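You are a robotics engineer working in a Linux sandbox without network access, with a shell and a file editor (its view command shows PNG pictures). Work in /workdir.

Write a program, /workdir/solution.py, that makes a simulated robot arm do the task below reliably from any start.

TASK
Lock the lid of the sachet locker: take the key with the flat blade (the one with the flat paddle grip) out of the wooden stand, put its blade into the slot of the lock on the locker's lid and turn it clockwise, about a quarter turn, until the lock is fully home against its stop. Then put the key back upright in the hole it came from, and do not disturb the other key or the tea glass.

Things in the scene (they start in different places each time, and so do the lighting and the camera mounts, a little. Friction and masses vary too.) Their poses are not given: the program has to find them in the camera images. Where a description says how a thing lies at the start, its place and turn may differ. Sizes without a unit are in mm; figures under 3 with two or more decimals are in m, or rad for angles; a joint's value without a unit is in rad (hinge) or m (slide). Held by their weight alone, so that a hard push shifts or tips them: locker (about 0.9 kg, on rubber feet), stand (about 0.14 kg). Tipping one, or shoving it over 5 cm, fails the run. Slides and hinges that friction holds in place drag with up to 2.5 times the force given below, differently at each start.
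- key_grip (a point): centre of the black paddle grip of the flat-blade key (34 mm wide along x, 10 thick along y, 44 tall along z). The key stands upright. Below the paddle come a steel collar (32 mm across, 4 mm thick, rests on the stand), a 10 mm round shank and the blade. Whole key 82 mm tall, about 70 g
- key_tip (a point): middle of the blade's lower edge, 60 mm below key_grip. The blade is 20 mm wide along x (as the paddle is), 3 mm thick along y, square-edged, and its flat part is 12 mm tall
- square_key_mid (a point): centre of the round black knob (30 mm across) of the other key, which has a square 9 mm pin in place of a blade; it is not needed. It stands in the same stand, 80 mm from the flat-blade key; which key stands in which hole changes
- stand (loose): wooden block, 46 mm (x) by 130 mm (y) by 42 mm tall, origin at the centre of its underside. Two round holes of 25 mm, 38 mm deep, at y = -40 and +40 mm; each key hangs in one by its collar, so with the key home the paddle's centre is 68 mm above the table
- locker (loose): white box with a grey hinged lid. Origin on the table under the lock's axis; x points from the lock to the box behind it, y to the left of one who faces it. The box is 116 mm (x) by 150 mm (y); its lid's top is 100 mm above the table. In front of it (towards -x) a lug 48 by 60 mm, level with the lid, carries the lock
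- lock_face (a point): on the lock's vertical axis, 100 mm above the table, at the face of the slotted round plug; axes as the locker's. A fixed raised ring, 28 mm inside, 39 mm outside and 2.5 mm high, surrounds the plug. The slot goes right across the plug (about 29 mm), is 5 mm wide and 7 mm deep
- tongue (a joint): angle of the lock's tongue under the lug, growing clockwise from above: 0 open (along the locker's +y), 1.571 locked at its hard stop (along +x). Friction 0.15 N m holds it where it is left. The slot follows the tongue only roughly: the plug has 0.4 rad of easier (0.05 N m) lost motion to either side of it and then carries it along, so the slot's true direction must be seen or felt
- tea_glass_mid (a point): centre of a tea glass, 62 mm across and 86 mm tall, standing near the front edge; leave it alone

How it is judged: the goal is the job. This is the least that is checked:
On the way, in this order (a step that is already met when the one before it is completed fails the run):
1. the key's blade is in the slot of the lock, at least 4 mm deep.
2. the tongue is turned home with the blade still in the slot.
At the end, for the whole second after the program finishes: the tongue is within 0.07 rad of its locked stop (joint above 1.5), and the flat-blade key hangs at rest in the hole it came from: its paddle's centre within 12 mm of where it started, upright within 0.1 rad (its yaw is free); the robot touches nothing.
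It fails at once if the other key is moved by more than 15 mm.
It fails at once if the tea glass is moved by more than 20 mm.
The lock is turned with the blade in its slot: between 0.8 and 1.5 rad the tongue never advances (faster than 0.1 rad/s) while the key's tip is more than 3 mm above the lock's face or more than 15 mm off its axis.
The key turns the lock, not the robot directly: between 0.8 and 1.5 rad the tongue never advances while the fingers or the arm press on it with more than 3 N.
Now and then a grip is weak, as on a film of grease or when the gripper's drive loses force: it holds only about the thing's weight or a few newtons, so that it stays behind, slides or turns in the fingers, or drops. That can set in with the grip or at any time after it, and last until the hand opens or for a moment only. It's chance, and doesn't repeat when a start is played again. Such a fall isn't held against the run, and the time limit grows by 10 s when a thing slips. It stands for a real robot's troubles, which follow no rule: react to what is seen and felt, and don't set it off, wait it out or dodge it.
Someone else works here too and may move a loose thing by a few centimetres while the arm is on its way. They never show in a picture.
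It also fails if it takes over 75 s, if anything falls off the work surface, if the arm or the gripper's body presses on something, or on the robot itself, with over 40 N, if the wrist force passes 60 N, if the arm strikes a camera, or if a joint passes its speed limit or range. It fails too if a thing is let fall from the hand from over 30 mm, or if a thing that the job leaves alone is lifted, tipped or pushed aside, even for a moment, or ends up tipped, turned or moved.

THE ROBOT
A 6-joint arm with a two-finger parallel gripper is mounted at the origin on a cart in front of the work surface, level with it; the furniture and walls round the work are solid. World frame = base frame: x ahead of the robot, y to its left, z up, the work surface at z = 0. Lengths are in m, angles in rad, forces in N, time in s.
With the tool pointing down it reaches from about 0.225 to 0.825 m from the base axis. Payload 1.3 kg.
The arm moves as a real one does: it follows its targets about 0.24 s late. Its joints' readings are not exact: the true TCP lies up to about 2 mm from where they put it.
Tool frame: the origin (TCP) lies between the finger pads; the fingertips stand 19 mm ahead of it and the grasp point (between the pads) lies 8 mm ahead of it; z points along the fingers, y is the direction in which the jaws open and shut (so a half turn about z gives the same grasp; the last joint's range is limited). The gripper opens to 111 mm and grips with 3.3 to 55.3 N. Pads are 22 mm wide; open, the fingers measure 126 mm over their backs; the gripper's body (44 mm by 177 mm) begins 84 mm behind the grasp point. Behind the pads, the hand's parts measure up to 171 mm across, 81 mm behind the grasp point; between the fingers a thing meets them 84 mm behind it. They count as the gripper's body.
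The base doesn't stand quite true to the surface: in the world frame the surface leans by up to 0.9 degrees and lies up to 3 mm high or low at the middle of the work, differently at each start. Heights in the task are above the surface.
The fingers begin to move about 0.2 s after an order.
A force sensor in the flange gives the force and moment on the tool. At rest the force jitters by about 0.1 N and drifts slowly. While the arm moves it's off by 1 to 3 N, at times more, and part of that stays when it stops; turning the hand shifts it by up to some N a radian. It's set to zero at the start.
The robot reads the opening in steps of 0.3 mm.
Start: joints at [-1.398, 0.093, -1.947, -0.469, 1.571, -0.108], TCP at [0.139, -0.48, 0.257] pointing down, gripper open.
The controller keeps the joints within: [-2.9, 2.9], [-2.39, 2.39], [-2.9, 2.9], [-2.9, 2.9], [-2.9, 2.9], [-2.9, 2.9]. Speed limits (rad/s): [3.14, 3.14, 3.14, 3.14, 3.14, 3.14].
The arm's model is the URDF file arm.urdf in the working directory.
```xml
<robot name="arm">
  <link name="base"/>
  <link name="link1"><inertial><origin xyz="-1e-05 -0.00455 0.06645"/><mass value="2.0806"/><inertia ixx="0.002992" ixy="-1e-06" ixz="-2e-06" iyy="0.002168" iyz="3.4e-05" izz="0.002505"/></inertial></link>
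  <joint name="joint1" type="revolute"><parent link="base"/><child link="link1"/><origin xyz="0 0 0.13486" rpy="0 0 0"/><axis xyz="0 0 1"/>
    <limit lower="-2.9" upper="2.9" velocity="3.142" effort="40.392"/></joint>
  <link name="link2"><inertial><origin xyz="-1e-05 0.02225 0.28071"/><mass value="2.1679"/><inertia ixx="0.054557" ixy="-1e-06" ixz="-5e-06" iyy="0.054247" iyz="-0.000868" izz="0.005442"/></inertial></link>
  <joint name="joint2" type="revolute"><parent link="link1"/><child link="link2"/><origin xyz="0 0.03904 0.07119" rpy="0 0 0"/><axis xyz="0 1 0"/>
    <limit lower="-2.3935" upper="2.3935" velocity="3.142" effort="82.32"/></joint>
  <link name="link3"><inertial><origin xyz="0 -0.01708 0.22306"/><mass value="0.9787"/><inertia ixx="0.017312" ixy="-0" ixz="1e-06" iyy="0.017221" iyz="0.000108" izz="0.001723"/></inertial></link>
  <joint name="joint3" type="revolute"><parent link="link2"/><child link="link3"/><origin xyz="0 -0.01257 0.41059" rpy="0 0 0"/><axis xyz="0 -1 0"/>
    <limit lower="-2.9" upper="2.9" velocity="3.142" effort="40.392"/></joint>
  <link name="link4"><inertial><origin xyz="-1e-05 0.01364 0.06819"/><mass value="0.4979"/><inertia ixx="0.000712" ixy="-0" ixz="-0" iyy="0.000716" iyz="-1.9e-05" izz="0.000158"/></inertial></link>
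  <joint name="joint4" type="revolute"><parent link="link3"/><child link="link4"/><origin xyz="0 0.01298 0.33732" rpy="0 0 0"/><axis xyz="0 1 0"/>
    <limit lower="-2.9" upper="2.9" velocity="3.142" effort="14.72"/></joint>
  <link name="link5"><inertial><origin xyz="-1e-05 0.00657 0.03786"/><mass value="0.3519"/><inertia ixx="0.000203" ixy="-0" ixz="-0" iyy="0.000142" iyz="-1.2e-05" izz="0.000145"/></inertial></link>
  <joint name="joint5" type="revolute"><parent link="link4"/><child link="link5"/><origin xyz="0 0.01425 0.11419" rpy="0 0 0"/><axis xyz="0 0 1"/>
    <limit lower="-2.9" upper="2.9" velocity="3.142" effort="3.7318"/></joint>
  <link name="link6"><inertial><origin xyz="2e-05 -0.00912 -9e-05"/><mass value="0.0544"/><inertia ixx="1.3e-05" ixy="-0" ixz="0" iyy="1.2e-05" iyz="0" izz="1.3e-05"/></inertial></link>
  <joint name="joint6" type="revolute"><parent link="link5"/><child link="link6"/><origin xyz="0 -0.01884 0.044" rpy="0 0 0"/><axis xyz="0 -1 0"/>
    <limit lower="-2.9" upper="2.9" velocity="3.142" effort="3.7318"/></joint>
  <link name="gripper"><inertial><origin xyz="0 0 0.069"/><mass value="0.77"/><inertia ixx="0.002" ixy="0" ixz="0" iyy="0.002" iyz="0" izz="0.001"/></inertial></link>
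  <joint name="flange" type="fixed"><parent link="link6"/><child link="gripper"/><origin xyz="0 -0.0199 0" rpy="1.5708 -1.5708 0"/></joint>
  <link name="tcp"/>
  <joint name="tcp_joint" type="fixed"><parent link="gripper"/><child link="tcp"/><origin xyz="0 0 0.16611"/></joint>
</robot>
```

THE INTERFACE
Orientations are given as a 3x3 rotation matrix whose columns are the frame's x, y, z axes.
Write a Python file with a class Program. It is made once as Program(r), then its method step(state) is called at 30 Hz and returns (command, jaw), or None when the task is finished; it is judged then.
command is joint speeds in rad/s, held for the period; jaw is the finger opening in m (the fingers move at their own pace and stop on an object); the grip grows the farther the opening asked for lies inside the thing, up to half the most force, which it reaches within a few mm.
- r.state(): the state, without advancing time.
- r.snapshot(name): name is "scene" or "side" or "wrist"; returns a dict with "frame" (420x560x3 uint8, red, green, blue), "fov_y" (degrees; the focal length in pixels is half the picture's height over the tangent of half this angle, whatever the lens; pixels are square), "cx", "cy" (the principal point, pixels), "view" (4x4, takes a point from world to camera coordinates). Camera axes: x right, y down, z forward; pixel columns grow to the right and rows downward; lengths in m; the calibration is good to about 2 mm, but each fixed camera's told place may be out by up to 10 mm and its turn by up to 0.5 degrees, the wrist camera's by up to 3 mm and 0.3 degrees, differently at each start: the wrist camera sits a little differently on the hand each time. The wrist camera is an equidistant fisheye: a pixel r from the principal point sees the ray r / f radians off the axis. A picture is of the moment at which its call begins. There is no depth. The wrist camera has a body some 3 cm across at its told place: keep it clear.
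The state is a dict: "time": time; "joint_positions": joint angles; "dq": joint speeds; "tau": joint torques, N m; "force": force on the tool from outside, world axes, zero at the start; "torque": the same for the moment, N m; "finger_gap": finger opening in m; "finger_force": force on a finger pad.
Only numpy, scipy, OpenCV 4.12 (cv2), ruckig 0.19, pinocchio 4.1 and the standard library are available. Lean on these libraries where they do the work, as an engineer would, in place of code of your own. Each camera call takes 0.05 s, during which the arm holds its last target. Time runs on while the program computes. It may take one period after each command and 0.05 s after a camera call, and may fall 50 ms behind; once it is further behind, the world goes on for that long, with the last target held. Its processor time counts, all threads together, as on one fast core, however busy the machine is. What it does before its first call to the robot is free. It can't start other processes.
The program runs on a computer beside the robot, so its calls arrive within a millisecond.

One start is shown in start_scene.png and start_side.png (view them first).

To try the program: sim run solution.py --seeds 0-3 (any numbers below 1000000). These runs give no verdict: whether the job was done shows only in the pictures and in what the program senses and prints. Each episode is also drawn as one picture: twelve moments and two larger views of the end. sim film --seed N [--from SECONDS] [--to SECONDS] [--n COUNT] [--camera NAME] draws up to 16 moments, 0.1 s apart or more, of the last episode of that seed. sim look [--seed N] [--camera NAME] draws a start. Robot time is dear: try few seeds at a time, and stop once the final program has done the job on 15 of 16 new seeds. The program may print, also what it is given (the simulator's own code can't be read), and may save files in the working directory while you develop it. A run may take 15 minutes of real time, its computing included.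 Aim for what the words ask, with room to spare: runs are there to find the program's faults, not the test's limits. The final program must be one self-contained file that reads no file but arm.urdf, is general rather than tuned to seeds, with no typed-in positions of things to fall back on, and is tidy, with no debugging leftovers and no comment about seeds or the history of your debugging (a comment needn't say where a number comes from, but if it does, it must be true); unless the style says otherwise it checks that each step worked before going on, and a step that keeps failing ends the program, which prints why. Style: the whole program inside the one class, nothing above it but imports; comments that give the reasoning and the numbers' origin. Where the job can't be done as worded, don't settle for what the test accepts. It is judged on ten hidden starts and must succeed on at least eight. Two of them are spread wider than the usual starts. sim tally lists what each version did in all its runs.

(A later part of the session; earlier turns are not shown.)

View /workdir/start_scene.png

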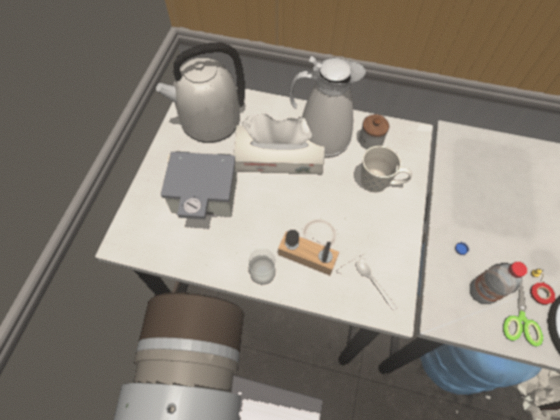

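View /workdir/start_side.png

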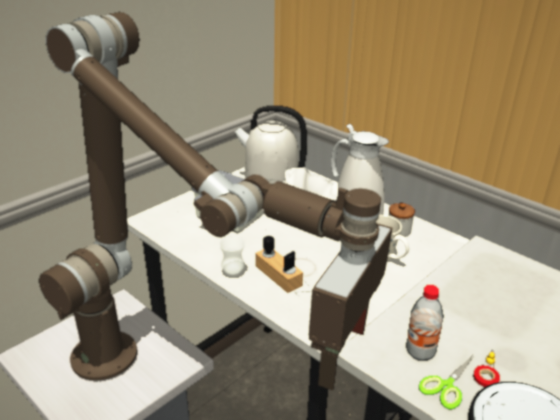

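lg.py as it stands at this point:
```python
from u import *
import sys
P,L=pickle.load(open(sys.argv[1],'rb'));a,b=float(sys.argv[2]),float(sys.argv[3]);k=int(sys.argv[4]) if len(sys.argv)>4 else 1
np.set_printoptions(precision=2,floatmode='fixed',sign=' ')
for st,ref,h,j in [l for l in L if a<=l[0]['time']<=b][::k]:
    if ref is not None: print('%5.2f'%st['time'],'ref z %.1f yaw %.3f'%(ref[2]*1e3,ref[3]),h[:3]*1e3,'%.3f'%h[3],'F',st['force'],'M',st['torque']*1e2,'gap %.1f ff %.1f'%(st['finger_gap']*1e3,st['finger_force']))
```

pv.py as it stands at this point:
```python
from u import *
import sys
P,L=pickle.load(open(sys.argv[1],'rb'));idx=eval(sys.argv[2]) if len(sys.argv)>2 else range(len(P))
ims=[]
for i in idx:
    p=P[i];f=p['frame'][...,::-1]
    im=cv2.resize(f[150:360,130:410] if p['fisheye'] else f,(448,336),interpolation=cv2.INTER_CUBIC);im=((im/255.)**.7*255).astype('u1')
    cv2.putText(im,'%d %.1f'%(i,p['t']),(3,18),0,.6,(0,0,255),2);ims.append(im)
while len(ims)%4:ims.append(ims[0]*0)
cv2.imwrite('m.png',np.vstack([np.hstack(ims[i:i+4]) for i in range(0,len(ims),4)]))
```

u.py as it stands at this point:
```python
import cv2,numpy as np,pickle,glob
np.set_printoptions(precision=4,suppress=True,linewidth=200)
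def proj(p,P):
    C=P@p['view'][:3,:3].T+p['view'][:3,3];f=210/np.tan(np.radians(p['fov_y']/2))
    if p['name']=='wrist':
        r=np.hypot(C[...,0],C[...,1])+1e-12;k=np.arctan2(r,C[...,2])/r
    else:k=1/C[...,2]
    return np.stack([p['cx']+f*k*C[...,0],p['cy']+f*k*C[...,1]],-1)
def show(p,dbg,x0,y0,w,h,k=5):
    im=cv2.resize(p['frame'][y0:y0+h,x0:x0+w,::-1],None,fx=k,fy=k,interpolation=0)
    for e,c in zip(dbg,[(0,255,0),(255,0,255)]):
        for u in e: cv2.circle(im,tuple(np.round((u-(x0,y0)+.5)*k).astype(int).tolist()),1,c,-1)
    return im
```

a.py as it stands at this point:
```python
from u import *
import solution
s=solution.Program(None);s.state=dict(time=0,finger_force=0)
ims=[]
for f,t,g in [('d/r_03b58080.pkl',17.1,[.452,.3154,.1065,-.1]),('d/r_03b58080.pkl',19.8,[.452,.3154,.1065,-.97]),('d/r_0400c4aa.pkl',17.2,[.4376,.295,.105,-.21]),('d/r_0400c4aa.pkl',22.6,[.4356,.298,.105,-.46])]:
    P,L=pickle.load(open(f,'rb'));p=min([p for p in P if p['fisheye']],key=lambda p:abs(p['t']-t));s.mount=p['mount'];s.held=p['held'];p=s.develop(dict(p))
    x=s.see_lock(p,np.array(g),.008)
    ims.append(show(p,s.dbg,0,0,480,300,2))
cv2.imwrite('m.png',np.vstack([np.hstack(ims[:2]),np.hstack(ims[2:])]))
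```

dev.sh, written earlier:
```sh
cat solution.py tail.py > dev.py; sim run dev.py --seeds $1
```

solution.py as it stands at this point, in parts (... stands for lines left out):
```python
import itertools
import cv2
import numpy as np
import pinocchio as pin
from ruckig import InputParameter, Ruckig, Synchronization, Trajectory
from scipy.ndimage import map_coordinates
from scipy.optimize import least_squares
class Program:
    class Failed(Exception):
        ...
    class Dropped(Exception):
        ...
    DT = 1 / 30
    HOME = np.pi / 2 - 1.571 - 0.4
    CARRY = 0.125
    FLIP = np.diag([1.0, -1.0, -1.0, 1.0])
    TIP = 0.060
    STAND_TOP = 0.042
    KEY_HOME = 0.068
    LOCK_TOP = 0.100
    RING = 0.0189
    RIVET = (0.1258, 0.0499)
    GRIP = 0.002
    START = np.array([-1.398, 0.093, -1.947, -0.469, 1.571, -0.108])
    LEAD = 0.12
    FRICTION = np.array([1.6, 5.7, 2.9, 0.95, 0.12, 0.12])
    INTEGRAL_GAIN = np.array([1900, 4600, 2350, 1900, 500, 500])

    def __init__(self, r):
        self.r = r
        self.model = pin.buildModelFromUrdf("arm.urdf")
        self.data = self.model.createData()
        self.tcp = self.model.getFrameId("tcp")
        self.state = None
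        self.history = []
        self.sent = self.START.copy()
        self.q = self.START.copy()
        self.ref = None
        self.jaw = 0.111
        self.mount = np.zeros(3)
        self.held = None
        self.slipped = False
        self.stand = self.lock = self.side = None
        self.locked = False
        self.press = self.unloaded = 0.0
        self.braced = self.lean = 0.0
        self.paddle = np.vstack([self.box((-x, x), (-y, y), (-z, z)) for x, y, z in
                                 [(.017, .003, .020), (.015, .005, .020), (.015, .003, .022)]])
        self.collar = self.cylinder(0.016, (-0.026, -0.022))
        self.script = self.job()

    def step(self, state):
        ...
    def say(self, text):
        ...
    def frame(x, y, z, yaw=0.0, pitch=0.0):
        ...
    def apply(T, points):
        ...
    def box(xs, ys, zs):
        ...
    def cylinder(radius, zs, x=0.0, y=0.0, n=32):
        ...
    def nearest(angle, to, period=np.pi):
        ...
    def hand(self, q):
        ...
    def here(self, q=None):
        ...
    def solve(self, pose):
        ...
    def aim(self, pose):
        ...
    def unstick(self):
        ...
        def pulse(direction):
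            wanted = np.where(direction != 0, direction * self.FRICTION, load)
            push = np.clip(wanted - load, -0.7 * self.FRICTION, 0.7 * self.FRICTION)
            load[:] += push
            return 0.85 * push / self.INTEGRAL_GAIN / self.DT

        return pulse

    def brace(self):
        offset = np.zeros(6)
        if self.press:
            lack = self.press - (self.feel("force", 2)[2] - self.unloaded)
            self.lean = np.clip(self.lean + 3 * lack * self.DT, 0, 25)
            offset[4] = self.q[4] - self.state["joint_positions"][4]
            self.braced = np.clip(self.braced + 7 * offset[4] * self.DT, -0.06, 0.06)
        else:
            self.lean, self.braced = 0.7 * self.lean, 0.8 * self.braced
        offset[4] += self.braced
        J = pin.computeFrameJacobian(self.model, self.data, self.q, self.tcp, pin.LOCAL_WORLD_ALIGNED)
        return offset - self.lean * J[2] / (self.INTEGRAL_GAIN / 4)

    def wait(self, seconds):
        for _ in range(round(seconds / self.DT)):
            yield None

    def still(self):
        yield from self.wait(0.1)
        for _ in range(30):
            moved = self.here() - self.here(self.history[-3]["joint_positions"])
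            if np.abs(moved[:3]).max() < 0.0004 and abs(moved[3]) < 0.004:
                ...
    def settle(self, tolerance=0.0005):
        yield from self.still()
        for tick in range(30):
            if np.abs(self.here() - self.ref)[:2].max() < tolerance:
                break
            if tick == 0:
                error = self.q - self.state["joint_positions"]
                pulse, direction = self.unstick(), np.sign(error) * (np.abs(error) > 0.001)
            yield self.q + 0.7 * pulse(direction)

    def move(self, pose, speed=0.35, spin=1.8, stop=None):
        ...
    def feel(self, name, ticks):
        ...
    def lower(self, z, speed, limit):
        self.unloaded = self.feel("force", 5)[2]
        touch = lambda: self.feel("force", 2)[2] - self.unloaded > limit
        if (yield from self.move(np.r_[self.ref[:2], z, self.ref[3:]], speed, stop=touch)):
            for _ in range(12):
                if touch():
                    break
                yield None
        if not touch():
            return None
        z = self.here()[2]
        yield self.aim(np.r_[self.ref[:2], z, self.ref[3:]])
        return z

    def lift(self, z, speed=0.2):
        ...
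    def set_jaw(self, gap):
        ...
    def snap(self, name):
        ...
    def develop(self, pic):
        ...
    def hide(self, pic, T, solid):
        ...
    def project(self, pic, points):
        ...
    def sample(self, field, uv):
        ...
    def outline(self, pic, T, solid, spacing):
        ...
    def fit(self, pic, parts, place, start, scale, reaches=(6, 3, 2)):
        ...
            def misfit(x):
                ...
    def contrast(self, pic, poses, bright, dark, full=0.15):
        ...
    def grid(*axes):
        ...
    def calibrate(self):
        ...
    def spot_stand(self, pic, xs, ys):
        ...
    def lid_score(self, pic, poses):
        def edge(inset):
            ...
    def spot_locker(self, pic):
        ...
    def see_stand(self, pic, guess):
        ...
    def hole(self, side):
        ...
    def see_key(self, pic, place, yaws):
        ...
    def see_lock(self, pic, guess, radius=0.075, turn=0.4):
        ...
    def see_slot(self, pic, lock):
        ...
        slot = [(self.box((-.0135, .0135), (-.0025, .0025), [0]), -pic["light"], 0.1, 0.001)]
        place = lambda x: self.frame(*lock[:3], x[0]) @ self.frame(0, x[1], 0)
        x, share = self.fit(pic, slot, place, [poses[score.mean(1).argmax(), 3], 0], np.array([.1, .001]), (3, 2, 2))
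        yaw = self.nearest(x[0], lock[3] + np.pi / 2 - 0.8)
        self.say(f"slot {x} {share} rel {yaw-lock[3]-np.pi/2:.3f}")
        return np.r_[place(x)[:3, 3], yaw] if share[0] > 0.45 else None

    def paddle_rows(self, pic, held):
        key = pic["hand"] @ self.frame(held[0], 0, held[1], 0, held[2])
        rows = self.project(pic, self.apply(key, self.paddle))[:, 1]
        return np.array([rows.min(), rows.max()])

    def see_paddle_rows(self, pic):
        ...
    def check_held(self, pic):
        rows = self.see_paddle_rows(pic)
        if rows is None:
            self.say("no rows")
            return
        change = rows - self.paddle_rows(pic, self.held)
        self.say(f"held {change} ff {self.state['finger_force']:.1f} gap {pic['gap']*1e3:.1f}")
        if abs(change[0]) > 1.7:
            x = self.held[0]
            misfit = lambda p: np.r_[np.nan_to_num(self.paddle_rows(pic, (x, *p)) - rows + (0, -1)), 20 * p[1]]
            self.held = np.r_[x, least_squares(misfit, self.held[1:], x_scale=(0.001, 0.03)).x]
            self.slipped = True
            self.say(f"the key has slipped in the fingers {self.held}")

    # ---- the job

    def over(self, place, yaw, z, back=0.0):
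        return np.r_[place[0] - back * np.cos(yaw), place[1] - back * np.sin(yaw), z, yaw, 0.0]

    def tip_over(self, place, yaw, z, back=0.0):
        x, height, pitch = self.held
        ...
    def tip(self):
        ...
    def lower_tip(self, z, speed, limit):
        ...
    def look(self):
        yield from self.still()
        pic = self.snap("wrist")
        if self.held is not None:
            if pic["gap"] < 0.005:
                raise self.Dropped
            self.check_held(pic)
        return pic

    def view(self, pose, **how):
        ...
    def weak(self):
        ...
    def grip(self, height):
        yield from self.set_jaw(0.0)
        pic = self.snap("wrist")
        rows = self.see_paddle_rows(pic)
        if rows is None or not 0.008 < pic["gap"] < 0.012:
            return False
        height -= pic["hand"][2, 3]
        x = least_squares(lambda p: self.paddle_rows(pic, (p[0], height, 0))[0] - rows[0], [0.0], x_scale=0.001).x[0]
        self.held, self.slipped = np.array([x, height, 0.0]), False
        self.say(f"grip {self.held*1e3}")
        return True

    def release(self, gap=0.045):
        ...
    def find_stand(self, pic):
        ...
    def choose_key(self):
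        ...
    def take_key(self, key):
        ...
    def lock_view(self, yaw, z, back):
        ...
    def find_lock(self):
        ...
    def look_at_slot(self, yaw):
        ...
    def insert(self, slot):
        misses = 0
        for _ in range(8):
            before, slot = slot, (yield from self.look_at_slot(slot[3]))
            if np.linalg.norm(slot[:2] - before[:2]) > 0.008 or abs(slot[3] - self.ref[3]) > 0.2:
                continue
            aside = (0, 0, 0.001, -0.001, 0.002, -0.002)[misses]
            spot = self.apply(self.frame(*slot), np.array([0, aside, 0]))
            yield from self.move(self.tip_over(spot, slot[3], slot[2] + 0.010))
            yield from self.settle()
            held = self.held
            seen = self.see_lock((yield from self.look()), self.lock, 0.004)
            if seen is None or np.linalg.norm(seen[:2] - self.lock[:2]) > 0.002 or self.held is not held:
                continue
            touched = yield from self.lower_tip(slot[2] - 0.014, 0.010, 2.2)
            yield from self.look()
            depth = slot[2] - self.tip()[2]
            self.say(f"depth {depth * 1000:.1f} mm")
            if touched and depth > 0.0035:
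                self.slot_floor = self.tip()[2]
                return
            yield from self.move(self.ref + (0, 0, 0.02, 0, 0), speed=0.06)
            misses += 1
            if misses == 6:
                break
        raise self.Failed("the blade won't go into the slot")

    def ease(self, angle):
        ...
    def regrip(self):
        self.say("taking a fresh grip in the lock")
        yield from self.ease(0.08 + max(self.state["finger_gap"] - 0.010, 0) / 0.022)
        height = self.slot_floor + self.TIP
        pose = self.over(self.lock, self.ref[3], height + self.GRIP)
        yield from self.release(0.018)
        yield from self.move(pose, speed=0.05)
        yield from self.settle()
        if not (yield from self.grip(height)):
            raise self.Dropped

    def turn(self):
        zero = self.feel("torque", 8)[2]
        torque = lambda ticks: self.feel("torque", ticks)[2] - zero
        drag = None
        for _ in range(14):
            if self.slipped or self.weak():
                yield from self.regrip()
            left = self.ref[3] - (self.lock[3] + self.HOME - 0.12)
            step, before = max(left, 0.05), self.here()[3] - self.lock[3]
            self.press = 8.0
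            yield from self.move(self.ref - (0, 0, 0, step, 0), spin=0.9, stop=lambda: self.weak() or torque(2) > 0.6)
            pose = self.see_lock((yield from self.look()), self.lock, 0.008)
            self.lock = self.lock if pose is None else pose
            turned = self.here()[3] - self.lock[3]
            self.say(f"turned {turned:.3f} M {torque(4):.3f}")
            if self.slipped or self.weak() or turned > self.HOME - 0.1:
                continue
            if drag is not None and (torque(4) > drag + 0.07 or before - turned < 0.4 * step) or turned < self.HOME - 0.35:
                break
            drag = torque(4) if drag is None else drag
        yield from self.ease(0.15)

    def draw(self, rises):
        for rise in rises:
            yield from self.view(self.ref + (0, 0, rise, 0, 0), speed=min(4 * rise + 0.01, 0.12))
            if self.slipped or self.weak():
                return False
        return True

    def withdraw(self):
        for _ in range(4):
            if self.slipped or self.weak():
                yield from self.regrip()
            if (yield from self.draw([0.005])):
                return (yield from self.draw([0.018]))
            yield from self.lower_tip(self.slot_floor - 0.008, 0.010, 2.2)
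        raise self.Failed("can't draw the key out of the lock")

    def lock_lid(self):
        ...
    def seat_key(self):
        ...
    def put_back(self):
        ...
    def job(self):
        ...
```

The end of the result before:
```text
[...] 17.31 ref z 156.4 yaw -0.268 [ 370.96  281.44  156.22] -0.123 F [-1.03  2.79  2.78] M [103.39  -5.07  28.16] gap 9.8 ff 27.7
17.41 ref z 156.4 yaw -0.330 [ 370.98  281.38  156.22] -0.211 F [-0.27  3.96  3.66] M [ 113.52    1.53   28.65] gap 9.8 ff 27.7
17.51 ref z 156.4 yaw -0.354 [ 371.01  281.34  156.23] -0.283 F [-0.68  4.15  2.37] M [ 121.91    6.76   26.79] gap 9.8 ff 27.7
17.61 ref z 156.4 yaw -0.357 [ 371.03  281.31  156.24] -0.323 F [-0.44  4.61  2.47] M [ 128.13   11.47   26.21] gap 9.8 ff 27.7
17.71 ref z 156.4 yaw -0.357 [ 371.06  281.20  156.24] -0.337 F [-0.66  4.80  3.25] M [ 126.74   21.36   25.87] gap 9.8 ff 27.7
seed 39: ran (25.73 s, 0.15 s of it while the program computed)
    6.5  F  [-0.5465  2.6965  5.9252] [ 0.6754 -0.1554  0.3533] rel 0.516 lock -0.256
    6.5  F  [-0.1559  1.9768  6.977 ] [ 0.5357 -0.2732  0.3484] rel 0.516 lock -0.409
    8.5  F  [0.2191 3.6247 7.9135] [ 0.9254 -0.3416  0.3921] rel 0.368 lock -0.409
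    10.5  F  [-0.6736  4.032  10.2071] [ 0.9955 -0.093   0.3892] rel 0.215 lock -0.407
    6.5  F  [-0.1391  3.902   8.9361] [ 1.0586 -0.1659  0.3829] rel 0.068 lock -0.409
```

```bash
cd /workdir; python3 - <<'E'
exec(open('ed.py').read())
cut("    def brace(self):","    def wait(",'''    def brace(self):
        if self.press:
            moment = self.feel("torque", 2) - self.unloaded["torque"]
            down = (self.feel("force", 2) - self.unloaded["force"])[2]
            across = np.array([-np.sin(self.lock[3]), np.cos(self.lock[3]), 0.0])
            aside = across @ (-moment[1], moment[0], 0) / 0.228
            lack = np.array([0.5 * self.press - aside, self.press - down])
            if self.tip()[2] < self.slot_floor - 0.0012:
                lack[1] = min(lack[1], -1.0)
            self.effort = np.clip(self.effort + 2.5 * lack * self.DT, 0, (6, 14))
            self.lean = self.effort[0] * across + (0, 0, self.effort[1])
        else:
            self.effort, self.lean = np.zeros(2), 0.75 * self.lean
        J = pin.computeFrameJacobian(self.model, self.data, self.q, self.tcp, pin.LOCAL_WORLD_ALIGNED)
        return -self.lean @ J[:3] / self.STIFFNESS

''')
rep("self.braced = self.lean = 0.0\n","self.effort, self.lean = np.zeros(2), np.zeros(3)\n")
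rep("""        self.unloaded = self.feel("force", 5)[2]
        touch = lambda: self.feel("force", 2)[2] - self.unloaded > limit""","""        self.unloaded = {name: self.feel(name, 5) for name in ("force", "torque")}
        touch = lambda: (self.feel("force", 2) - self.unloaded["force"])[2] > limit""")
rep("    INTEGRAL_GAIN =","    STIFFNESS = np.array([470, 1150, 590, 470, 14, 14])\n    INTEGRAL_GAIN =")
cut("    def turn(self):","    def draw(",'''    def turn(self):
        zero = self.unloaded["torque"][2]
        torque = lambda ticks: self.feel("torque", ticks)[2] - zero
        drag, press, start = None, 6.5, self.lock[3]
        for _ in range(16):
            if self.slipped or self.weak():
                yield from self.regrip()
            if not self.press:
                self.press = press
                yield from self.wait(0.4)
            left = self.ref[3] - (self.lock[3] + self.HOME - 0.12)
            step = left / np.ceil(left / 0.5) if left > 0.05 else 0.05
            before = self.lock[3]
            yield from self.move(self.ref - (0, 0, 0, step, 0), spin=0.9, stop=lambda: self.weak() or torque(2) > 0.7)
            pose = self.see_lock((yield from self.look()), self.lock, 0.01, 0.6)
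            self.lock = self.lock if pose is None else pose
            turned, spun = self.here()[3] - self.lock[3], before - self.lock[3]
            self.say(f"turned {turned:.3f} spun {spun:.3f} M {torque(4):.3f} eff {self.effort} F {self.feel('force',4)[2]-self.unloaded['force'][2]:.1f} Mxy {self.feel('torque',4)[:2]} sink {(self.slot_floor-self.tip()[2])*1e3:.1f} d {(self.here()-self.ref)[:2]*1e3}")
            if self.slipped or self.weak():
                continue
            if turned > self.HOME - 0.1:
                if start - self.lock[3] > 0.5:
                    raise self.Failed("the lock is so stiff that the locker turns with the key")
                if spun > 0.04:
                    self.press = press = min(press + 2, 10.5)
                    yield from self.wait(0.5)
            elif drag is None:
                drag = torque(4)
            elif torque(4) > drag + 0.06 or spun > 0.5 * step or turned < self.HOME - 0.35:
                break
        yield from self.ease(0.15)

''')
save()
E
F='grep -v -e key.\[ -e drawn -e .held -e stand.\[ -e lock.\[ -e mount -e slot.\['
for a in 12 18 39 16; do sh dev.sh $a; done > o.txt 2>&1; $F o.txt
```

```text
seed 12: ran (33.98 s, 0.22 s of it while the program computed)
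  peaks (forces smoothed over 0.04 s; joint_speed as a share of its limit): {'wrist_N': 13.69, 'joint_speed': 0.59}
  printed:
      7.0 s  grip [ 0.0726 -2.2143  0.    ]
     15.7 s  depth 7.7 mm
     17.1 s  turned 0.882 spun 0.000 M 0.053 eff [4.6996 0.    ] F 12.3 Mxy [1.1705 1.5151] sink 0.2 d [-0.3553 -0.1345]
     18.2 s  turned 0.423 spun -0.002 M 0.316 eff [3.0884 0.    ] F 10.6 Mxy [0.8719 0.9024] sink 0.2 d [-0.7184  1.2348]
     19.3 s  turned -0.039 spun 0.001 M 0.324 eff [2.9981 0.    ] F 9.6 Mxy [1.0721 0.6315] sink 0.2 d [-0.7272  1.5365]
     20.4 s  turned -0.503 spun -0.001 M 0.343 eff [2.2503 0.    ] F 7.6 Mxy [0.8484 0.02  ] sink 0.2 d [-0.637   1.8382]
     21.0 s  turned -0.553 spun 0.000 M 0.342 eff [2.4899 0.    ] F 7.3 Mxy [ 0.6833 -0.0606] sink 0.2 d [-0.6803  1.8958]
     21.6 s  turned -0.601 spun 0.000 M 0.392 eff [2.6018 0.    ] F 6.8 Mxy [ 0.7938 -0.1113] sink 0.2 d [-0.655   1.9085]
     22.1 s  turned -0.610 spun 0.041 M 0.410 eff [2.2834 0.    ] F 7.1 Mxy [ 0.7437 -0.1013] sink 0.2 d [-0.6078  1.8314]
     25.0 s  short of the stop by -0.000 rad
     30.9 s  seat 0.8
     32.6 s  DONE
    d/r_03bde41e.pkl
1 run
seed 18: ran (33.6 s, 0.17 s of it while the program computed)
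  peaks (forces smoothed over 0.04 s; joint_speed as a share of its limit): {'wrist_N': 10.57, 'joint_speed': 0.62}; upsets: ['locker was moved 35 mm at 9.7 s']
  printed:
      6.1 s  grip [-0.2862 -2.1687  0.    ]
     14.8 s  depth 8.1 mm
     16.2 s  turned 0.746 spun 0.003 M 0.024 eff [4.0299 0.    ] F 9.9 Mxy [1.1388 1.0206] sink 0.2 d [-0.7318  0.5999]
     17.2 s  turned 0.330 spun -0.003 M 0.259 eff [3.0251 0.    ] F 9.3 Mxy [0.936  0.6973] sink 0.2 d [-0.9139  1.1327]
     18.3 s  turned -0.081 spun 0.004 M 0.246 eff [2.4131 0.    ] F 8.2 Mxy [1.0087 0.4011] sink 0.2 d [-0.9206  1.4031]
     19.3 s  turned -0.513 spun -0.011 M 0.234 eff [1.7486 0.    ] F 6.6 Mxy [ 0.8907 -0.0088] sink 0.2 d [-0.967   1.6799]
     19.9 s  turned -0.562 spun 0.000 M 0.226 eff [1.9529 0.0075] F 6.6 Mxy [ 0.7289 -0.0342] sink 0.3 d [-1.0923  1.7745]
     20.5 s  turned -0.611 spun 0.001 M 0.242 eff [2.1421 0.0577] F 6.4 Mxy [ 0.7929 -0.0619] sink 0.3 d [-1.041   1.7422]
     21.1 s  turned -0.614 spun 0.053 M 0.262 eff [0.9402 0.    ] F 6.6 Mxy [ 0.7578 -0.0381] sink 0.2 d [-0.2318  0.6525]
     24.4 s  short of the stop by -0.021 rad
     30.6 s  seat 0.3
     32.2 s  DONE
    d/r_0400c4aa.pkl
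1 run
seed 39: ran (31.76 s, 0.19 s of it while the program computed)
  peaks (forces smoothed over 0.04 s; joint_speed as a share of its limit): {'wrist_N': 9.39, 'joint_speed': 0.37}
  printed:
      6.3 s  grip [ 0.0111 -2.2453  0.    ]
     14.9 s  depth 6.6 mm
     16.4 s  turned 0.441 spun -0.002 M 0.372 eff [1.3989 0.    ] F 8.2 Mxy [0.7962 0.7474] sink 0.2 d [-0.0587  0.1691]
     17.4 s  turned -0.032 spun 0.002 M 0.367 eff [1.4345 0.    ] F 7.0 Mxy [0.9772 0.5992] sink 0.2 d [-0.1317  0.4742]
     18.5 s  turned -0.509 spun -0.000 M 0.364 eff [0.6127 0.2145] F 5.9 Mxy [0.8504 0.1532] sink 0.2 d [-0.1307  0.8057]
     19.1 s  turned -0.565 spun -0.006 M 0.354 eff [0.6198 0.8229] F 5.9 Mxy [0.7616 0.052 ] sink 0.2 d [-0.1275  0.844 ]
     19.7 s  turned -0.578 spun 0.044 M 0.295 eff [0.6882 1.6566] F 5.8 Mxy [0.6847 0.0002] sink 0.2 d [0.3231 0.0704]
     22.7 s  short of the stop by 0.020 rad
     28.7 s  seat 0.4
     30.4 s  DONE
    d/r_03b58080.pkl
1 run
seed 16: ran (23.12 s, 0.09 s of it while the program computed)
  peaks (forces smoothed over 0.04 s; joint_speed as a share of its limit): {'wrist_N': 16.63, 'joint_speed': 0.6}; upsets: ['locker was moved 20 mm at 3.5 s']
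  printed:
      6.3 s  grip [-0.7469 -2.0931  0.    ]
     15.3 s  depth 6.6 mm
     16.8 s  the key has slipped in the fingers [-0.0007 -0.0071 -0.2536]
     16.8 s  turned 1.096 spun 0.000 M 0.030 eff [4.7116 0.    ] F 13.3 Mxy [1.0991 2.3999] sink 3.3 d [ 0.5006 -1.309 ]
     16.8 s  taking a fresh grip in the lock
     19.6 s  DROPPED
    d/r_03afcf79.pkl
1 run
```

```bash
cd /workdir; awk '/^seed 16:/,0' o.txt | tail -14; python3 lg.py d/r_03afcf79.pkl 15 20 4; python3 pv.py d/r_03afcf79.pkl 'range(-8,0)'
```

View /workdir/m.png

```text
     11.9 s  slot [1.4138 0.    ] [1.] rel -0.079
     13.2 s  held [-0.2116 -1.2031] ff 27.6 gap 9.8
     13.2 s  lock [ 0.4174  0.2227  0.1041 -0.0791] [0.95 1.   1.  ] 0.82
     15.3 s  held [ 0.0191 -1.3524] ff 27.7 gap 9.8
     15.3 s  depth 6.6 mm
     16.8 s  held [-14.8286  -1.3244] ff 28.0 gap 9.8
     16.8 s  the key has slipped in the fingers [-0.0007 -0.0071 -0.2536]
     16.8 s  lock [ 0.4171  0.2228  0.1039 -0.0783] [1. 1. 1.] 1.01
     16.8 s  turned 1.096 spun 0.000 M 0.030 eff [4.7116 0.    ] F 13.3 Mxy [1.0991 2.3999] sink 3.3 d [ 0.5006 -1.309 ]
     16.8 s  taking a fresh grip in the lock
     19.6 s  DROPPED
    d/r_03afcf79.pkl
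seed 16 drawn, picture: /workdir/pics/film_46_16.png
1 run
15.01 ref z 158.6 yaw 1.414 [ 417.69  223.26  160.05] 1.414 F [ 1.10  5.33 -0.54] M [23.71 -4.93 11.48] gap 9.8 ff 27.6
15.14 ref z 157.2 yaw 1.414 [ 418.04  223.40  159.18] 1.414 F [ 0.42  4.92  1.10] M [ 19.94   1.77   9.16] gap 9.8 ff 27.6
15.28 ref z 159.1 yaw 1.414 [ 418.59  223.64  159.03] 1.414 F [-1.59  4.05  5.92] M [-2.44 57.91 11.58] gap 9.8 ff 27.7
15.46 ref z 159.1 yaw 1.414 [ 418.58  223.66  159.03] 1.414 F [-1.56  4.12  5.67] M [-0.26 56.72 11.40] gap 9.8 ff 27.7
15.59 ref z 159.1 yaw 1.414 [ 418.57  223.67  159.03] 1.414 F [-1.42  4.24  5.80] M [  0.54  55.03  11.65] gap 9.8 ff 27.7
15.72 ref z 159.1 yaw 1.414 [ 418.51  223.67  159.04] 1.415 F [-1.30  6.16  5.37] M [ 45.53  46.92  10.44] gap 9.8 ff 27.7
15.86 ref z 159.1 yaw 1.410 [ 418.53  223.20  159.03] 1.416 F [-2.93  8.19  6.61] M [ 94.70  91.01  10.37] gap 9.8 ff 27.7
15.99 ref z 159.1 yaw 1.363 [ 418.50  222.70  158.99] 1.411 F [-4.79  8.92  7.95] M [ 116.71  132.61   12.70] gap 9.8 ff 27.7
16.12 ref z 159.1 yaw 1.257 [ 418.47  222.09  158.93] 1.368 F [-6.11  9.02  9.97] M [ 112.77  185.69   17.70] gap 9.8 ff 27.8
16.26 ref z 159.1 yaw 1.138 [ 418.39  222.01  158.92] 1.272 F [-7.82  7.87 11.11] M [ 107.61  205.63   16.18] gap 9.8 ff 27.8
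16.39 ref z 159.1 yaw 1.044 [ 418.32  222.00  158.91] 1.156 F [-7.29  8.85 12.37] M [ 104.02  221.14   17.15] gap 9.8 ff 27.9
16.52 ref z 159.1 yaw 1.013 [ 418.26  221.98  158.90] 1.063 F [-7.55  7.58 12.63] M [ 101.35  233.52   14.47] gap 9.8 ff 27.9
16.66 ref z 159.1 yaw 1.011 [ 418.24  221.97  158.90] 1.024 F [-8.12  8.05 12.46] M [ 106.54  238.88   14.61] gap 9.8 ff 28.0
16.84 ref z 159.1 yaw 1.012 [ 418.25  221.92  158.90] 1.017 F [-8.41  8.41 12.83] M [ 117.01  243.07   13.91] gap 9.8 ff 28.0
16.98 ref z 159.3 yaw 1.022 [ 418.94  221.31  159.03] 1.018 F [-3.06  7.28  6.63] M [  89.30  107.82   11.45] gap 9.8 ff 27.7
17.11 ref z 159.7 yaw 1.049 [ 418.71  221.16  159.24] 1.024 F [ 1.14  5.61  3.32] M [ 59.07   3.74   9.31] gap 9.8 ff 27.7
17.24 ref z 160.1 yaw 1.077 [ 419.17  222.81  159.60] 1.044 F [ 5.04  6.82 -0.12] M [ 84.26 -87.53  13.63] gap 9.8 ff 27.7
17.38 ref z 160.3 yaw 1.090 [ 418.62  224.72  159.39] 1.070 F [ 4.86  6.82  0.64] M [ 81.67 -79.70  15.08] gap 9.8 ff 27.7
17.51 ref z 160.3 yaw 1.091 [ 418.17  225.51  159.25] 1.084 F [ 4.87  6.35 -0.29] M [ 82.22 -83.81  17.29] gap 9.8 ff 27.7
17.64 ref z 160.3 yaw 1.091 [ 417.78  225.03  159.36] 1.088 F [ 4.35  6.49 -1.10] M [ 82.97 -78.60  16.46] gap 9.8 ff 27.7
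17.77 ref z 160.3 yaw 1.091 [ 417.55  224.88  159.41] 1.090 F [ 4.26  6.28 -1.40] M [ 82.72 -76.23  17.44] gap 9.8 ff 27.7
17.91 ref z 160.3 yaw 1.091 [ 416.66  223.47  158.48] 1.090 F [ 1.88  4.26 -0.78] M [ 34.67 -15.74   8.39] gap 16.3 ff 0.0
18.04 ref z 160.3 yaw 1.091 [ 416.61  223.68  158.58] 1.090 F [ 0.88  4.25 -0.80] M [ 32.51 -11.75   5.77] gap 18.0 ff 0.0
18.18 ref z 160.2 yaw 1.091 [ 416.72  223.88  158.84] 1.091 F [ 1.11  4.01 -0.36] M [31.42 -9.74  5.92] gap 18.0 ff 0.0
18.31 ref z 159.9 yaw 1.091 [ 418.25  224.50  160.18] 1.091 F [ 2.01  4.56 -0.28] M [ 34.61 -14.81   7.70] gap 18.0 ff 0.0
18.44 ref z 159.4 yaw 1.091 [ 417.99  225.77  159.16] 1.093 F [ 1.85  4.82  0.36] M [ 33.11 -11.05   8.23] gap 18.0 ff 0.0
18.57 ref z 159.0 yaw 1.091 [ 417.94  225.63  158.46] 1.094 F [ 2.62  4.10  0.47] M [24.67 -8.14  7.62] gap 18.0 ff 0.0
18.71 ref z 158.9 yaw 1.091 [ 417.96  224.10  157.90] 1.092 F [ 1.63  4.56  0.07] M [22.82 -6.89  8.99] gap 18.0 ff 0.0
18.84 ref z 158.9 yaw 1.091 [ 419.76  220.13  158.05] 1.086 F [ 0.97  4.18  0.32] M [22.31 -7.56  8.01] gap 18.0 ff 0.0
18.98 ref z 158.9 yaw 1.091 [ 418.00  222.78  158.52] 1.089 F [ 1.33  4.37 -0.11] M [20.04 -7.17  9.56] gap 18.0 ff 0.0
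19.11 ref z 158.9 yaw 1.091 [ 417.49  222.83  158.83] 1.091 F [ 1.43  4.46  0.16] M [20.45 -7.67  8.34] gap 18.0 ff 0.0
19.24 ref z 158.9 yaw 1.091 [ 417.21  222.71  158.86] 1.091 F [ 1.45  4.66  0.06] M [21.98 -5.62  7.96] gap 18.0 ff 0.0
19.38 ref z 158.9 yaw 1.091 [ 417.16  222.69  158.97] 1.091 F [ 1.62  4.56  0.13] M [21.68 -6.77  8.82] gap 8.1 ff 0.0
19.51 ref z 158.9 yaw 1.091 [ 417.12  222.67  159.00] 1.091 F [ 1.61  4.77  0.19] M [21.48 -6.46  9.53] gap 0.3 ff 0.0
19.69 ref z 158.9 yaw 1.091 [ 417.10  222.66  159.00] 1.091 F [ 1.80  4.68  0.15] M [20.87 -7.29  8.73] gap 0.3 ff 0.0
19.82 ref z 158.9 yaw 1.091 [ 417.10  222.66  158.99] 1.091 F [ 1.53  4.67  0.25] M [22.19 -6.97  9.20] gap 0.3 ff 0.0
19.96 ref z 158.9 yaw 1.091 [ 417.09  222.66  158.99] 1.091 F [ 1.76  4.84  0.17] M [21.95 -8.49  9.14] gap 0.3 ff 0.0
```

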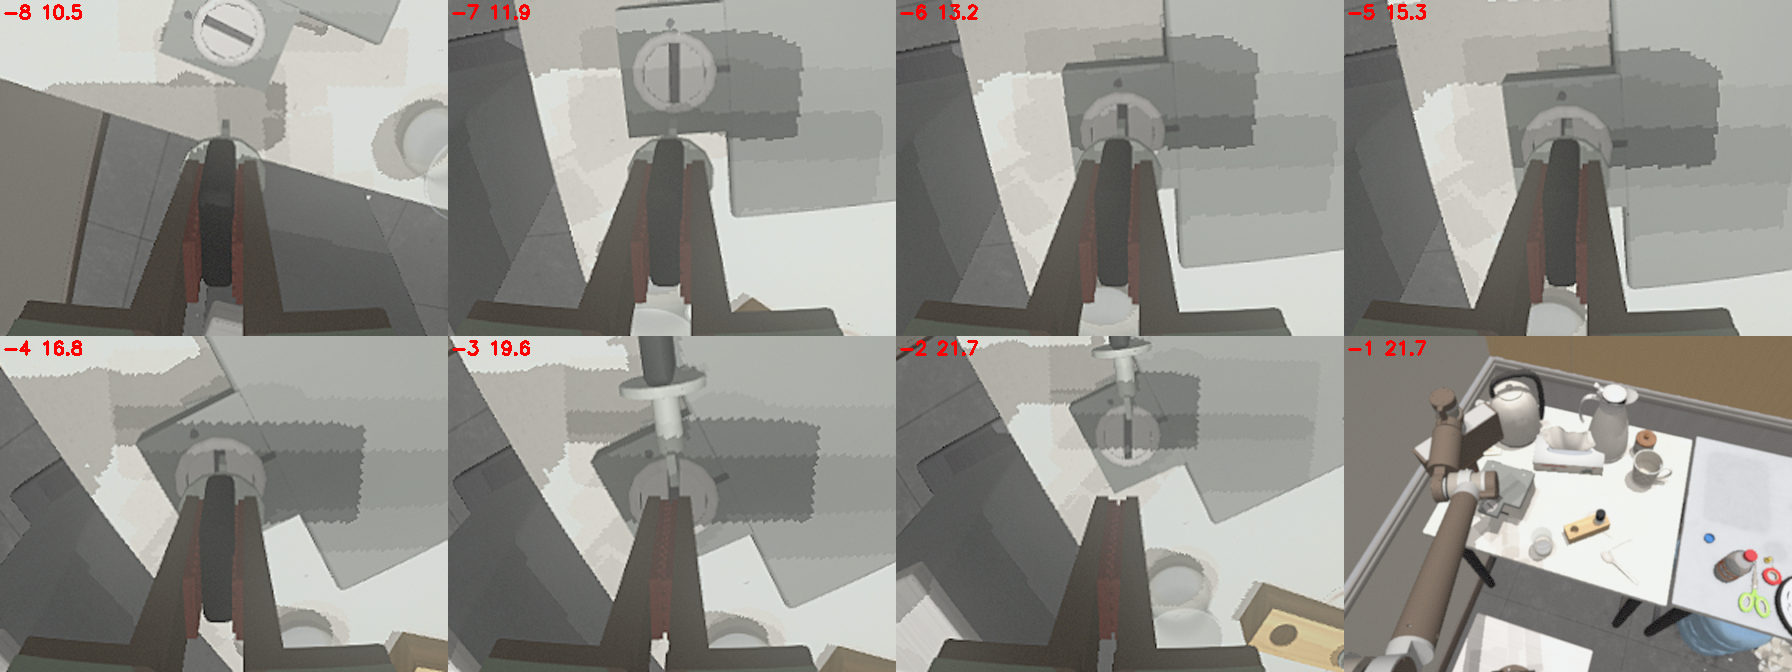

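```bash
cd /workdir; python3 - <<'E'
exec(open('ed.py').read())
cut("    def brace(self):","    def wait(",'''    def brace(self):
        J = pin.computeFrameJacobian(self.model, self.data, self.q, self.tcp, pin.LOCAL_WORLD_ALIGNED)
        if self.press:
            lack = self.press - (self.feel("force", 2) - self.unloaded["force"])[2]
            if self.tip()[2] < self.slot_floor - 0.0012:
                lack = min(lack, -1.0)
            self.lean = np.clip(self.lean + 2.5 * lack * self.DT, 0, 14)
            left = np.sign(J[:2, 4] @ (-np.sin(self.lock[3]), np.cos(self.lock[3])))
            self.swing += 0.2 * (-left * 0.0075 * self.press - self.swing)
        else:
            self.lean, self.swing = 0.75 * self.lean, 0.75 * self.swing
        offset = -self.lean * J[2] / (self.INTEGRAL_GAIN / 4)
        offset[4] = self.swing
        return offset

''')
rep("self.effort, self.lean = np.zeros(2), np.zeros(3)\n","self.lean = self.swing = 0.0\n")
rep("    STIFFNESS = np.array([470, 1150, 590, 470, 14, 14])\n","")
rep("eff {self.effort}","lean {self.lean:.1f}")
cut("    def paddle_rows(","    # ---- the job",'''    def paddle_end(self, pic, held):
        key = pic["hand"] @ self.frame(held[0], 0, held[1], 0, held[2])
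        uv = self.project(pic, self.apply(key, self.paddle))
        return uv[np.argsort(uv[:, 1])[:2]].mean(0)

    def see_paddle_end(self, pic):
        column, row = np.int32(np.round(self.paddle_end(pic, (0, -self.GRIP, 0))))
        light = cv2.blur(pic["bare"][row - 45:row + 45, column - 5:column + 6], (3, 1)).max(1)
        dark = np.median(light[52:70]) + 0.3 - light
        total = np.r_[0, np.cumsum(np.where(dark > 0, 1, -2))]
        start = np.argmin(total[:np.argmax(total - np.minimum.accumulate(total)) + 1])
        if start == 0 or dark[start] <= 0:
            return None
        return row - 45 + start - dark[start] / (dark[start] - dark[start - 1])

    def fit_held(self, pic, row, held, free):
        def with_value(value):
            return np.r_[held[:free], value, held[free + 1:]]

        misfit = lambda p: self.paddle_end(pic, with_value(p))[1] - row
        return with_value(least_squares(misfit, held[free], x_scale=0.01).x)

    def check_held(self, pic):
        row = self.see_paddle_end(pic)
        if row is None:
            self.say("no row")
            return
        self.say(f"held {row - self.paddle_end(pic, self.held)[1]:.1f} ff {self.state['finger_force']:.1f} gap {pic['gap']*1e3:.1f}")
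        if abs(row - self.paddle_end(pic, self.held)[1]) < 2:
            return
        if self.press:
            height = self.slot_floor + self.TIP - pic["hand"][2, 3]
            self.held = self.fit_held(pic, row, np.array([self.held[0], height, 0.0]), 2)
        else:
            self.held = self.fit_held(pic, row, self.held, 1)
        self.slipped = True
        self.say(f"the key has slipped in the fingers {self.held}")

''')
cut("        rows = self.see_paddle_rows(pic)\n        if rows is None or not","        self.say(f\"grip",'''        row = self.see_paddle_end(pic)
        if row is None or not 0.008 < pic["gap"] < 0.012:
            return False
        self.held, self.slipped = self.fit_held(pic, row, np.array([0, height - pic["hand"][2, 3], 0]), 0), False
''')
rep("""        yield from self.settle()
        if not (yield from self.grip(height))""","""        yield from self.still()
        if not (yield from self.grip(height))""")
save()
E
cat > a.py <<'E'
from u import *
import solution
s=solution.Program(None);s.state=dict(time=0,finger_force=0)
for f in glob.glob('d/r_*'):
    P,L=pickle.load(open(f,'rb'));o=[]
    for p in P:
        if p['fisheye'] and .008<p['gap']<.011:
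            s.mount=p['mount'];p=s.develop(dict(p));r=s.see_paddle_end(p);o.append('None' if r is None else '%.1f'%(r-s.paddle_end(p,(0,-.002,0))[1]))
    print(f[4:12],*o)
E
python3 a.py; F='grep -v -e key.\[ -e drawn -e .held -e stand.\[ -e lock.\[ -e mount -e slot.\['
for a in 12 18 39 16; do sh dev.sh $a; done > o.txt 2>&1; $F o.txt
```

```text
03a3ebff 1.1 1.2 1.0 1.1 1.1 1.7 1.5 1.7 1.7 1.5 1.0 0.8 1.0 1.7
040f4258 1.9 2.1 2.0 2.0 2.1 2.2 1.9 1.9 2.0 1.9 1.9 1.9 2.0 2.1
03954b9f 0.5 0.6 0.5 0.6 0.6 0.8 0.7
0400c4aa 1.1 1.1 1.1 1.0 0.9 0.9 1.1 1.2 1.2 1.1 1.2 1.2 1.2 1.2 1.1 0.9 0.9 0.7 1.0 1.1
03ef4ace 0.6 0.5 0.5 0.5 0.5 0.5 0.6 0.7 0.7 0.6 0.6 0.6 0.6 0.6 0.5 0.6 0.5
03afcf79 1.5 1.5 1.4 1.9 1.2 1.4 1.5 1.7
03bde41e 0.0 0.2 0.0 0.1 0.1 0.1 0.1 -0.0 0.1 0.1 0.2 0.2 0.2 0.2 0.0 0.1 0.1 -0.1 0.1 0.3
04a0df77 0.7 0.7 0.9 0.8 0.8 1.3 0.9 0.9 0.9 0.8 0.9 0.6 0.6 0.7
03853ba8 0.6 0.6 0.5 0.5 0.6 0.5 0.6 0.6 0.6 0.5 0.6 0.5 0.6 0.6
0412fc7c 0.9 0.8 0.9 0.9 0.9 0.9 0.8 0.8 0.8 0.8 0.8 0.9 0.9 0.9
04246f56 0.6 0.5 0.5 0.4 0.6 0.7 0.6 0.6 0.6 0.6 0.6 0.4 0.4 0.4 0.6
0390cb96 0.6 0.7 0.5 0.7 0.7 0.6 0.7 0.7 0.7 0.7 0.7 0.7 0.7 0.6 0.5 0.6 0.6
039aacfb 1.6 1.7 1.6 1.7 1.6 1.6 1.6 1.7 1.7 8.8 8.6 8.7 8.7 8.7 9.1 8.6 8.5 8.7 8.6
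03b0c1a5 1.3 1.4 1.7 1.4 1.2 1.4 1.4 1.5 1.5 1.4 1.6 1.8 1.2 1.4 1.3
03bc227a 0.8 0.7 0.8 0.7 0.7 1.1 1.0 1.1 1.3 0.8 0.8 0.8 0.8 0.9 0.7
03fba01c 1.0 1.1 1.1 1.1 1.1 1.1 1.1 1.1 1.1 1.1 1.1 1.1 1.1 1.1 1.1
04136268 1.5 1.7 1.7 1.3 1.3 1.5 1.7 1.4 1.8 1.4 1.8
03b58080 -0.1 -0.1 -0.1 -0.1 0.0 -0.1 -0.1 0.1 0.1 -0.0 0.0 0.1 -0.1 -0.0 -0.1 -0.2 -0.1 -0.1
03eaea44 0.5 0.5 0.6 0.8 0.7 0.7 0.5 0.6 0.7 0.5 0.5 0.6 0.5 0.6 0.6 0.6
04005395 1.5 1.4 1.5 1.5 1.5 1.5 1.5 1.5 1.5 1.5 1.5 1.1 1.5 1.6 1.5
03d17891 1.3 1.3 1.3 1.4 1.3 1.7 1.7 1.6 1.6 1.3 1.3 1.4 1.3 1.2
0421c007 1.3 1.3 1.2 1.3 1.3 1.3 1.4 1.5 1.5 1.6 1.8 1.5 1.6 1.3 1.2 1.3 1.4
seed 12: ran (34.18 s, 0.28 s of it while the program computed)
  peaks (forces smoothed over 0.04 s; joint_speed as a share of its limit): {'wrist_N': 12.99, 'joint_speed': 0.59}
  printed:
      7.0 s  grip [-0.1076 -2.2143  0.    ]
     15.7 s  depth 7.6 mm
     17.2 s  turned 0.878 spun 0.000 M 0.049 lean 0.0 F 11.1 Mxy [0.721  1.2405] sink 0.2 d [-0.5111  0.7893]
     18.3 s  turned 0.420 spun -0.002 M 0.316 lean 0.0 F 9.5 Mxy [1.0213 0.845 ] sink 0.2 d [-0.5393  1.2625]
     19.4 s  turned -0.042 spun -0.001 M 0.320 lean 0.0 F 8.5 Mxy [1.1813 0.6041] sink 0.2 d [-0.5151  1.442 ]
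     20.5 s  turned -0.500 spun 0.002 M 0.344 lean 0.0 F 7.0 Mxy [1.3512 0.2675] sink 0.1 d [-0.4202  1.5475]
     21.0 s  turned -0.550 spun -0.000 M 0.345 lean 0.0 F 6.8 Mxy [1.3633 0.2227] sink 0.1 d [-0.4073  1.5528]
     21.6 s  turned -0.599 spun -0.000 M 0.375 lean 0.1 F 6.3 Mxy [1.3886 0.1624] sink 0.1 d [-0.3713  1.5409]
     22.2 s  turned -0.604 spun 0.046 M 0.378 lean 0.2 F 6.5 Mxy [ 0.783  -0.0364] sink 0.1 d [ 0.6032 -0.7758]
     25.2 s  short of the stop by 0.002 rad
     31.1 s  seat 0.4
     32.8 s  DONE
    d/r_03bde41e.pkl
1 run
seed 18: ran (33.27 s, 0.14 s of it while the program computed)
  peaks (forces smoothed over 0.04 s; joint_speed as a share of its limit): {'wrist_N': 10.15, 'joint_speed': 0.61}; upsets: ['locker was moved 35 mm at 9.7 s']
  printed:
      6.1 s  grip [-0.8119 -2.1657  0.    ]
     14.9 s  depth 8.2 mm
     16.3 s  turned 0.746 spun 0.001 M 0.039 lean 0.0 F 9.6 Mxy [1.0491 1.0515] sink 0.1 d [-0.3549  0.5578]
     17.4 s  turned 0.332 spun -0.003 M 0.268 lean 0.0 F 8.4 Mxy [1.2063 0.853 ] sink 0.1 d [-0.4861  0.9268]
     18.4 s  turned -0.086 spun -0.003 M 0.249 lean 0.0 F 7.9 Mxy [1.2845 0.7446] sink 0.1 d [-0.4307  0.9299]
     19.4 s  turned -0.501 spun -0.002 M 0.226 lean 0.0 F 7.5 Mxy [1.3268 0.6369] sink 0.1 d [-0.3559  0.9034]
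     20.0 s  turned -0.548 spun 0.003 M 0.225 lean 0.0 F 7.8 Mxy [1.3336 0.6346] sink 0.1 d [-0.3462  0.8957]
     20.6 s  turned -0.601 spun -0.003 M 0.223 lean 0.0 F 7.8 Mxy [1.3349 0.6357] sink 0.1 d [-0.3468  0.8967]
     21.1 s  turned -0.647 spun 0.001 M 0.387 lean 0.0 F 7.2 Mxy [1.2639 0.5887] sink 0.1 d [-0.2518  0.7106]
     24.0 s  short of the stop by -0.005 rad
     30.2 s  seat 0.2
     31.9 s  DONE
    d/r_0400c4aa.pkl
1 run
seed 39: ran (20.78 s, 0.17 s of it while the program computed)
  peaks (forces smoothed over 0.04 s; joint_speed as a share of its limit): {'wrist_N': 9.82, 'joint_speed': 0.37}
  printed:
      6.3 s  grip [-0.1231 -2.2434  0.    ]
     14.9 s  depth 6.7 mm
     16.4 s  turned 0.504 spun 0.067 M 0.302 lean 0.9 F 5.0 Mxy [ 0.5599 -0.0828] sink 0.2 d [ 3.4682 -5.8556]
     17.9 s  turned 0.435 spun 0.277 M 0.343 lean 8.3 F 7.1 Mxy [ 0.6281 -0.0931] sink 1.1 d [  5.9929 -12.9808]
     19.4 s  turned 0.397 spun 0.442 M 0.356 lean 12.3 F 6.3 Mxy [ 0.4025 -0.3903] sink 2.7 d [  6.8572 -18.9299]
    Stopped at 19.4 s: the lock is so stiff that the locker turns with the key
    d/r_03b58080.pkl
1 run
seed 16: ran (34.43 s, 0.18 s of it while the program computed)
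  peaks (forces smoothed over 0.04 s; joint_speed as a share of its limit): {'wrist_N': 15.73, 'joint_speed': 0.82}; upsets: ['locker was moved 20 mm at 3.5 s']
  printed:
      6.4 s  grip [-0.9765 -2.0911  0.    ]
     15.4 s  depth 6.7 mm
     16.8 s  turned 1.094 spun -0.001 M 0.023 lean 0.0 F 13.1 Mxy [0.9263 2.17  ] sink 0.1 d [ 0.4097 -1.2228]
     17.8 s  turned 0.700 spun 0.000 M 0.289 lean 0.0 F 12.6 Mxy [1.0693 2.1281] sink 0.1 d [-0.0125 -0.2781]
     18.8 s  turned 0.301 spun 0.004 M 0.275 lean 0.1 F 6.3 Mxy [1.316  0.5715] sink 0.1 d [ 1.0495 -1.3153]
     19.8 s  turned -0.102 spun 0.002 M 0.254 lean 0.8 F 6.1 Mxy [1.3553 0.5767] sink 0.1 d [ 0.9812 -1.1146]
     20.9 s  turned -0.507 spun 0.001 M 0.246 lean 1.8 F 5.5 Mxy [1.4652 0.4723] sink 0.0 d [ 0.977  -0.9101]
     21.4 s  turned -0.556 spun 0.001 M 0.249 lean 3.1 F 5.3 Mxy [1.4686 0.4429] sink 0.0 d [ 0.9742 -0.8863]
     22.0 s  turned -0.606 spun -0.001 M 0.247 lean 4.5 F 5.3 Mxy [1.4936 0.4331] sink 0.0 d [ 0.9771 -0.869 ]
     22.6 s  turned -0.609 spun 0.052 M 0.252 lean 6.3 F 5.6 Mxy [ 1.0778 -0.014 ] sink 0.0 d [ 2.4167 -5.0307]
     25.5 s  short of the stop by -0.004 rad
     31.4 s  seat 0.3
     33.1 s  DONE
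    d/r_03afcf79.pkl
1 run
```

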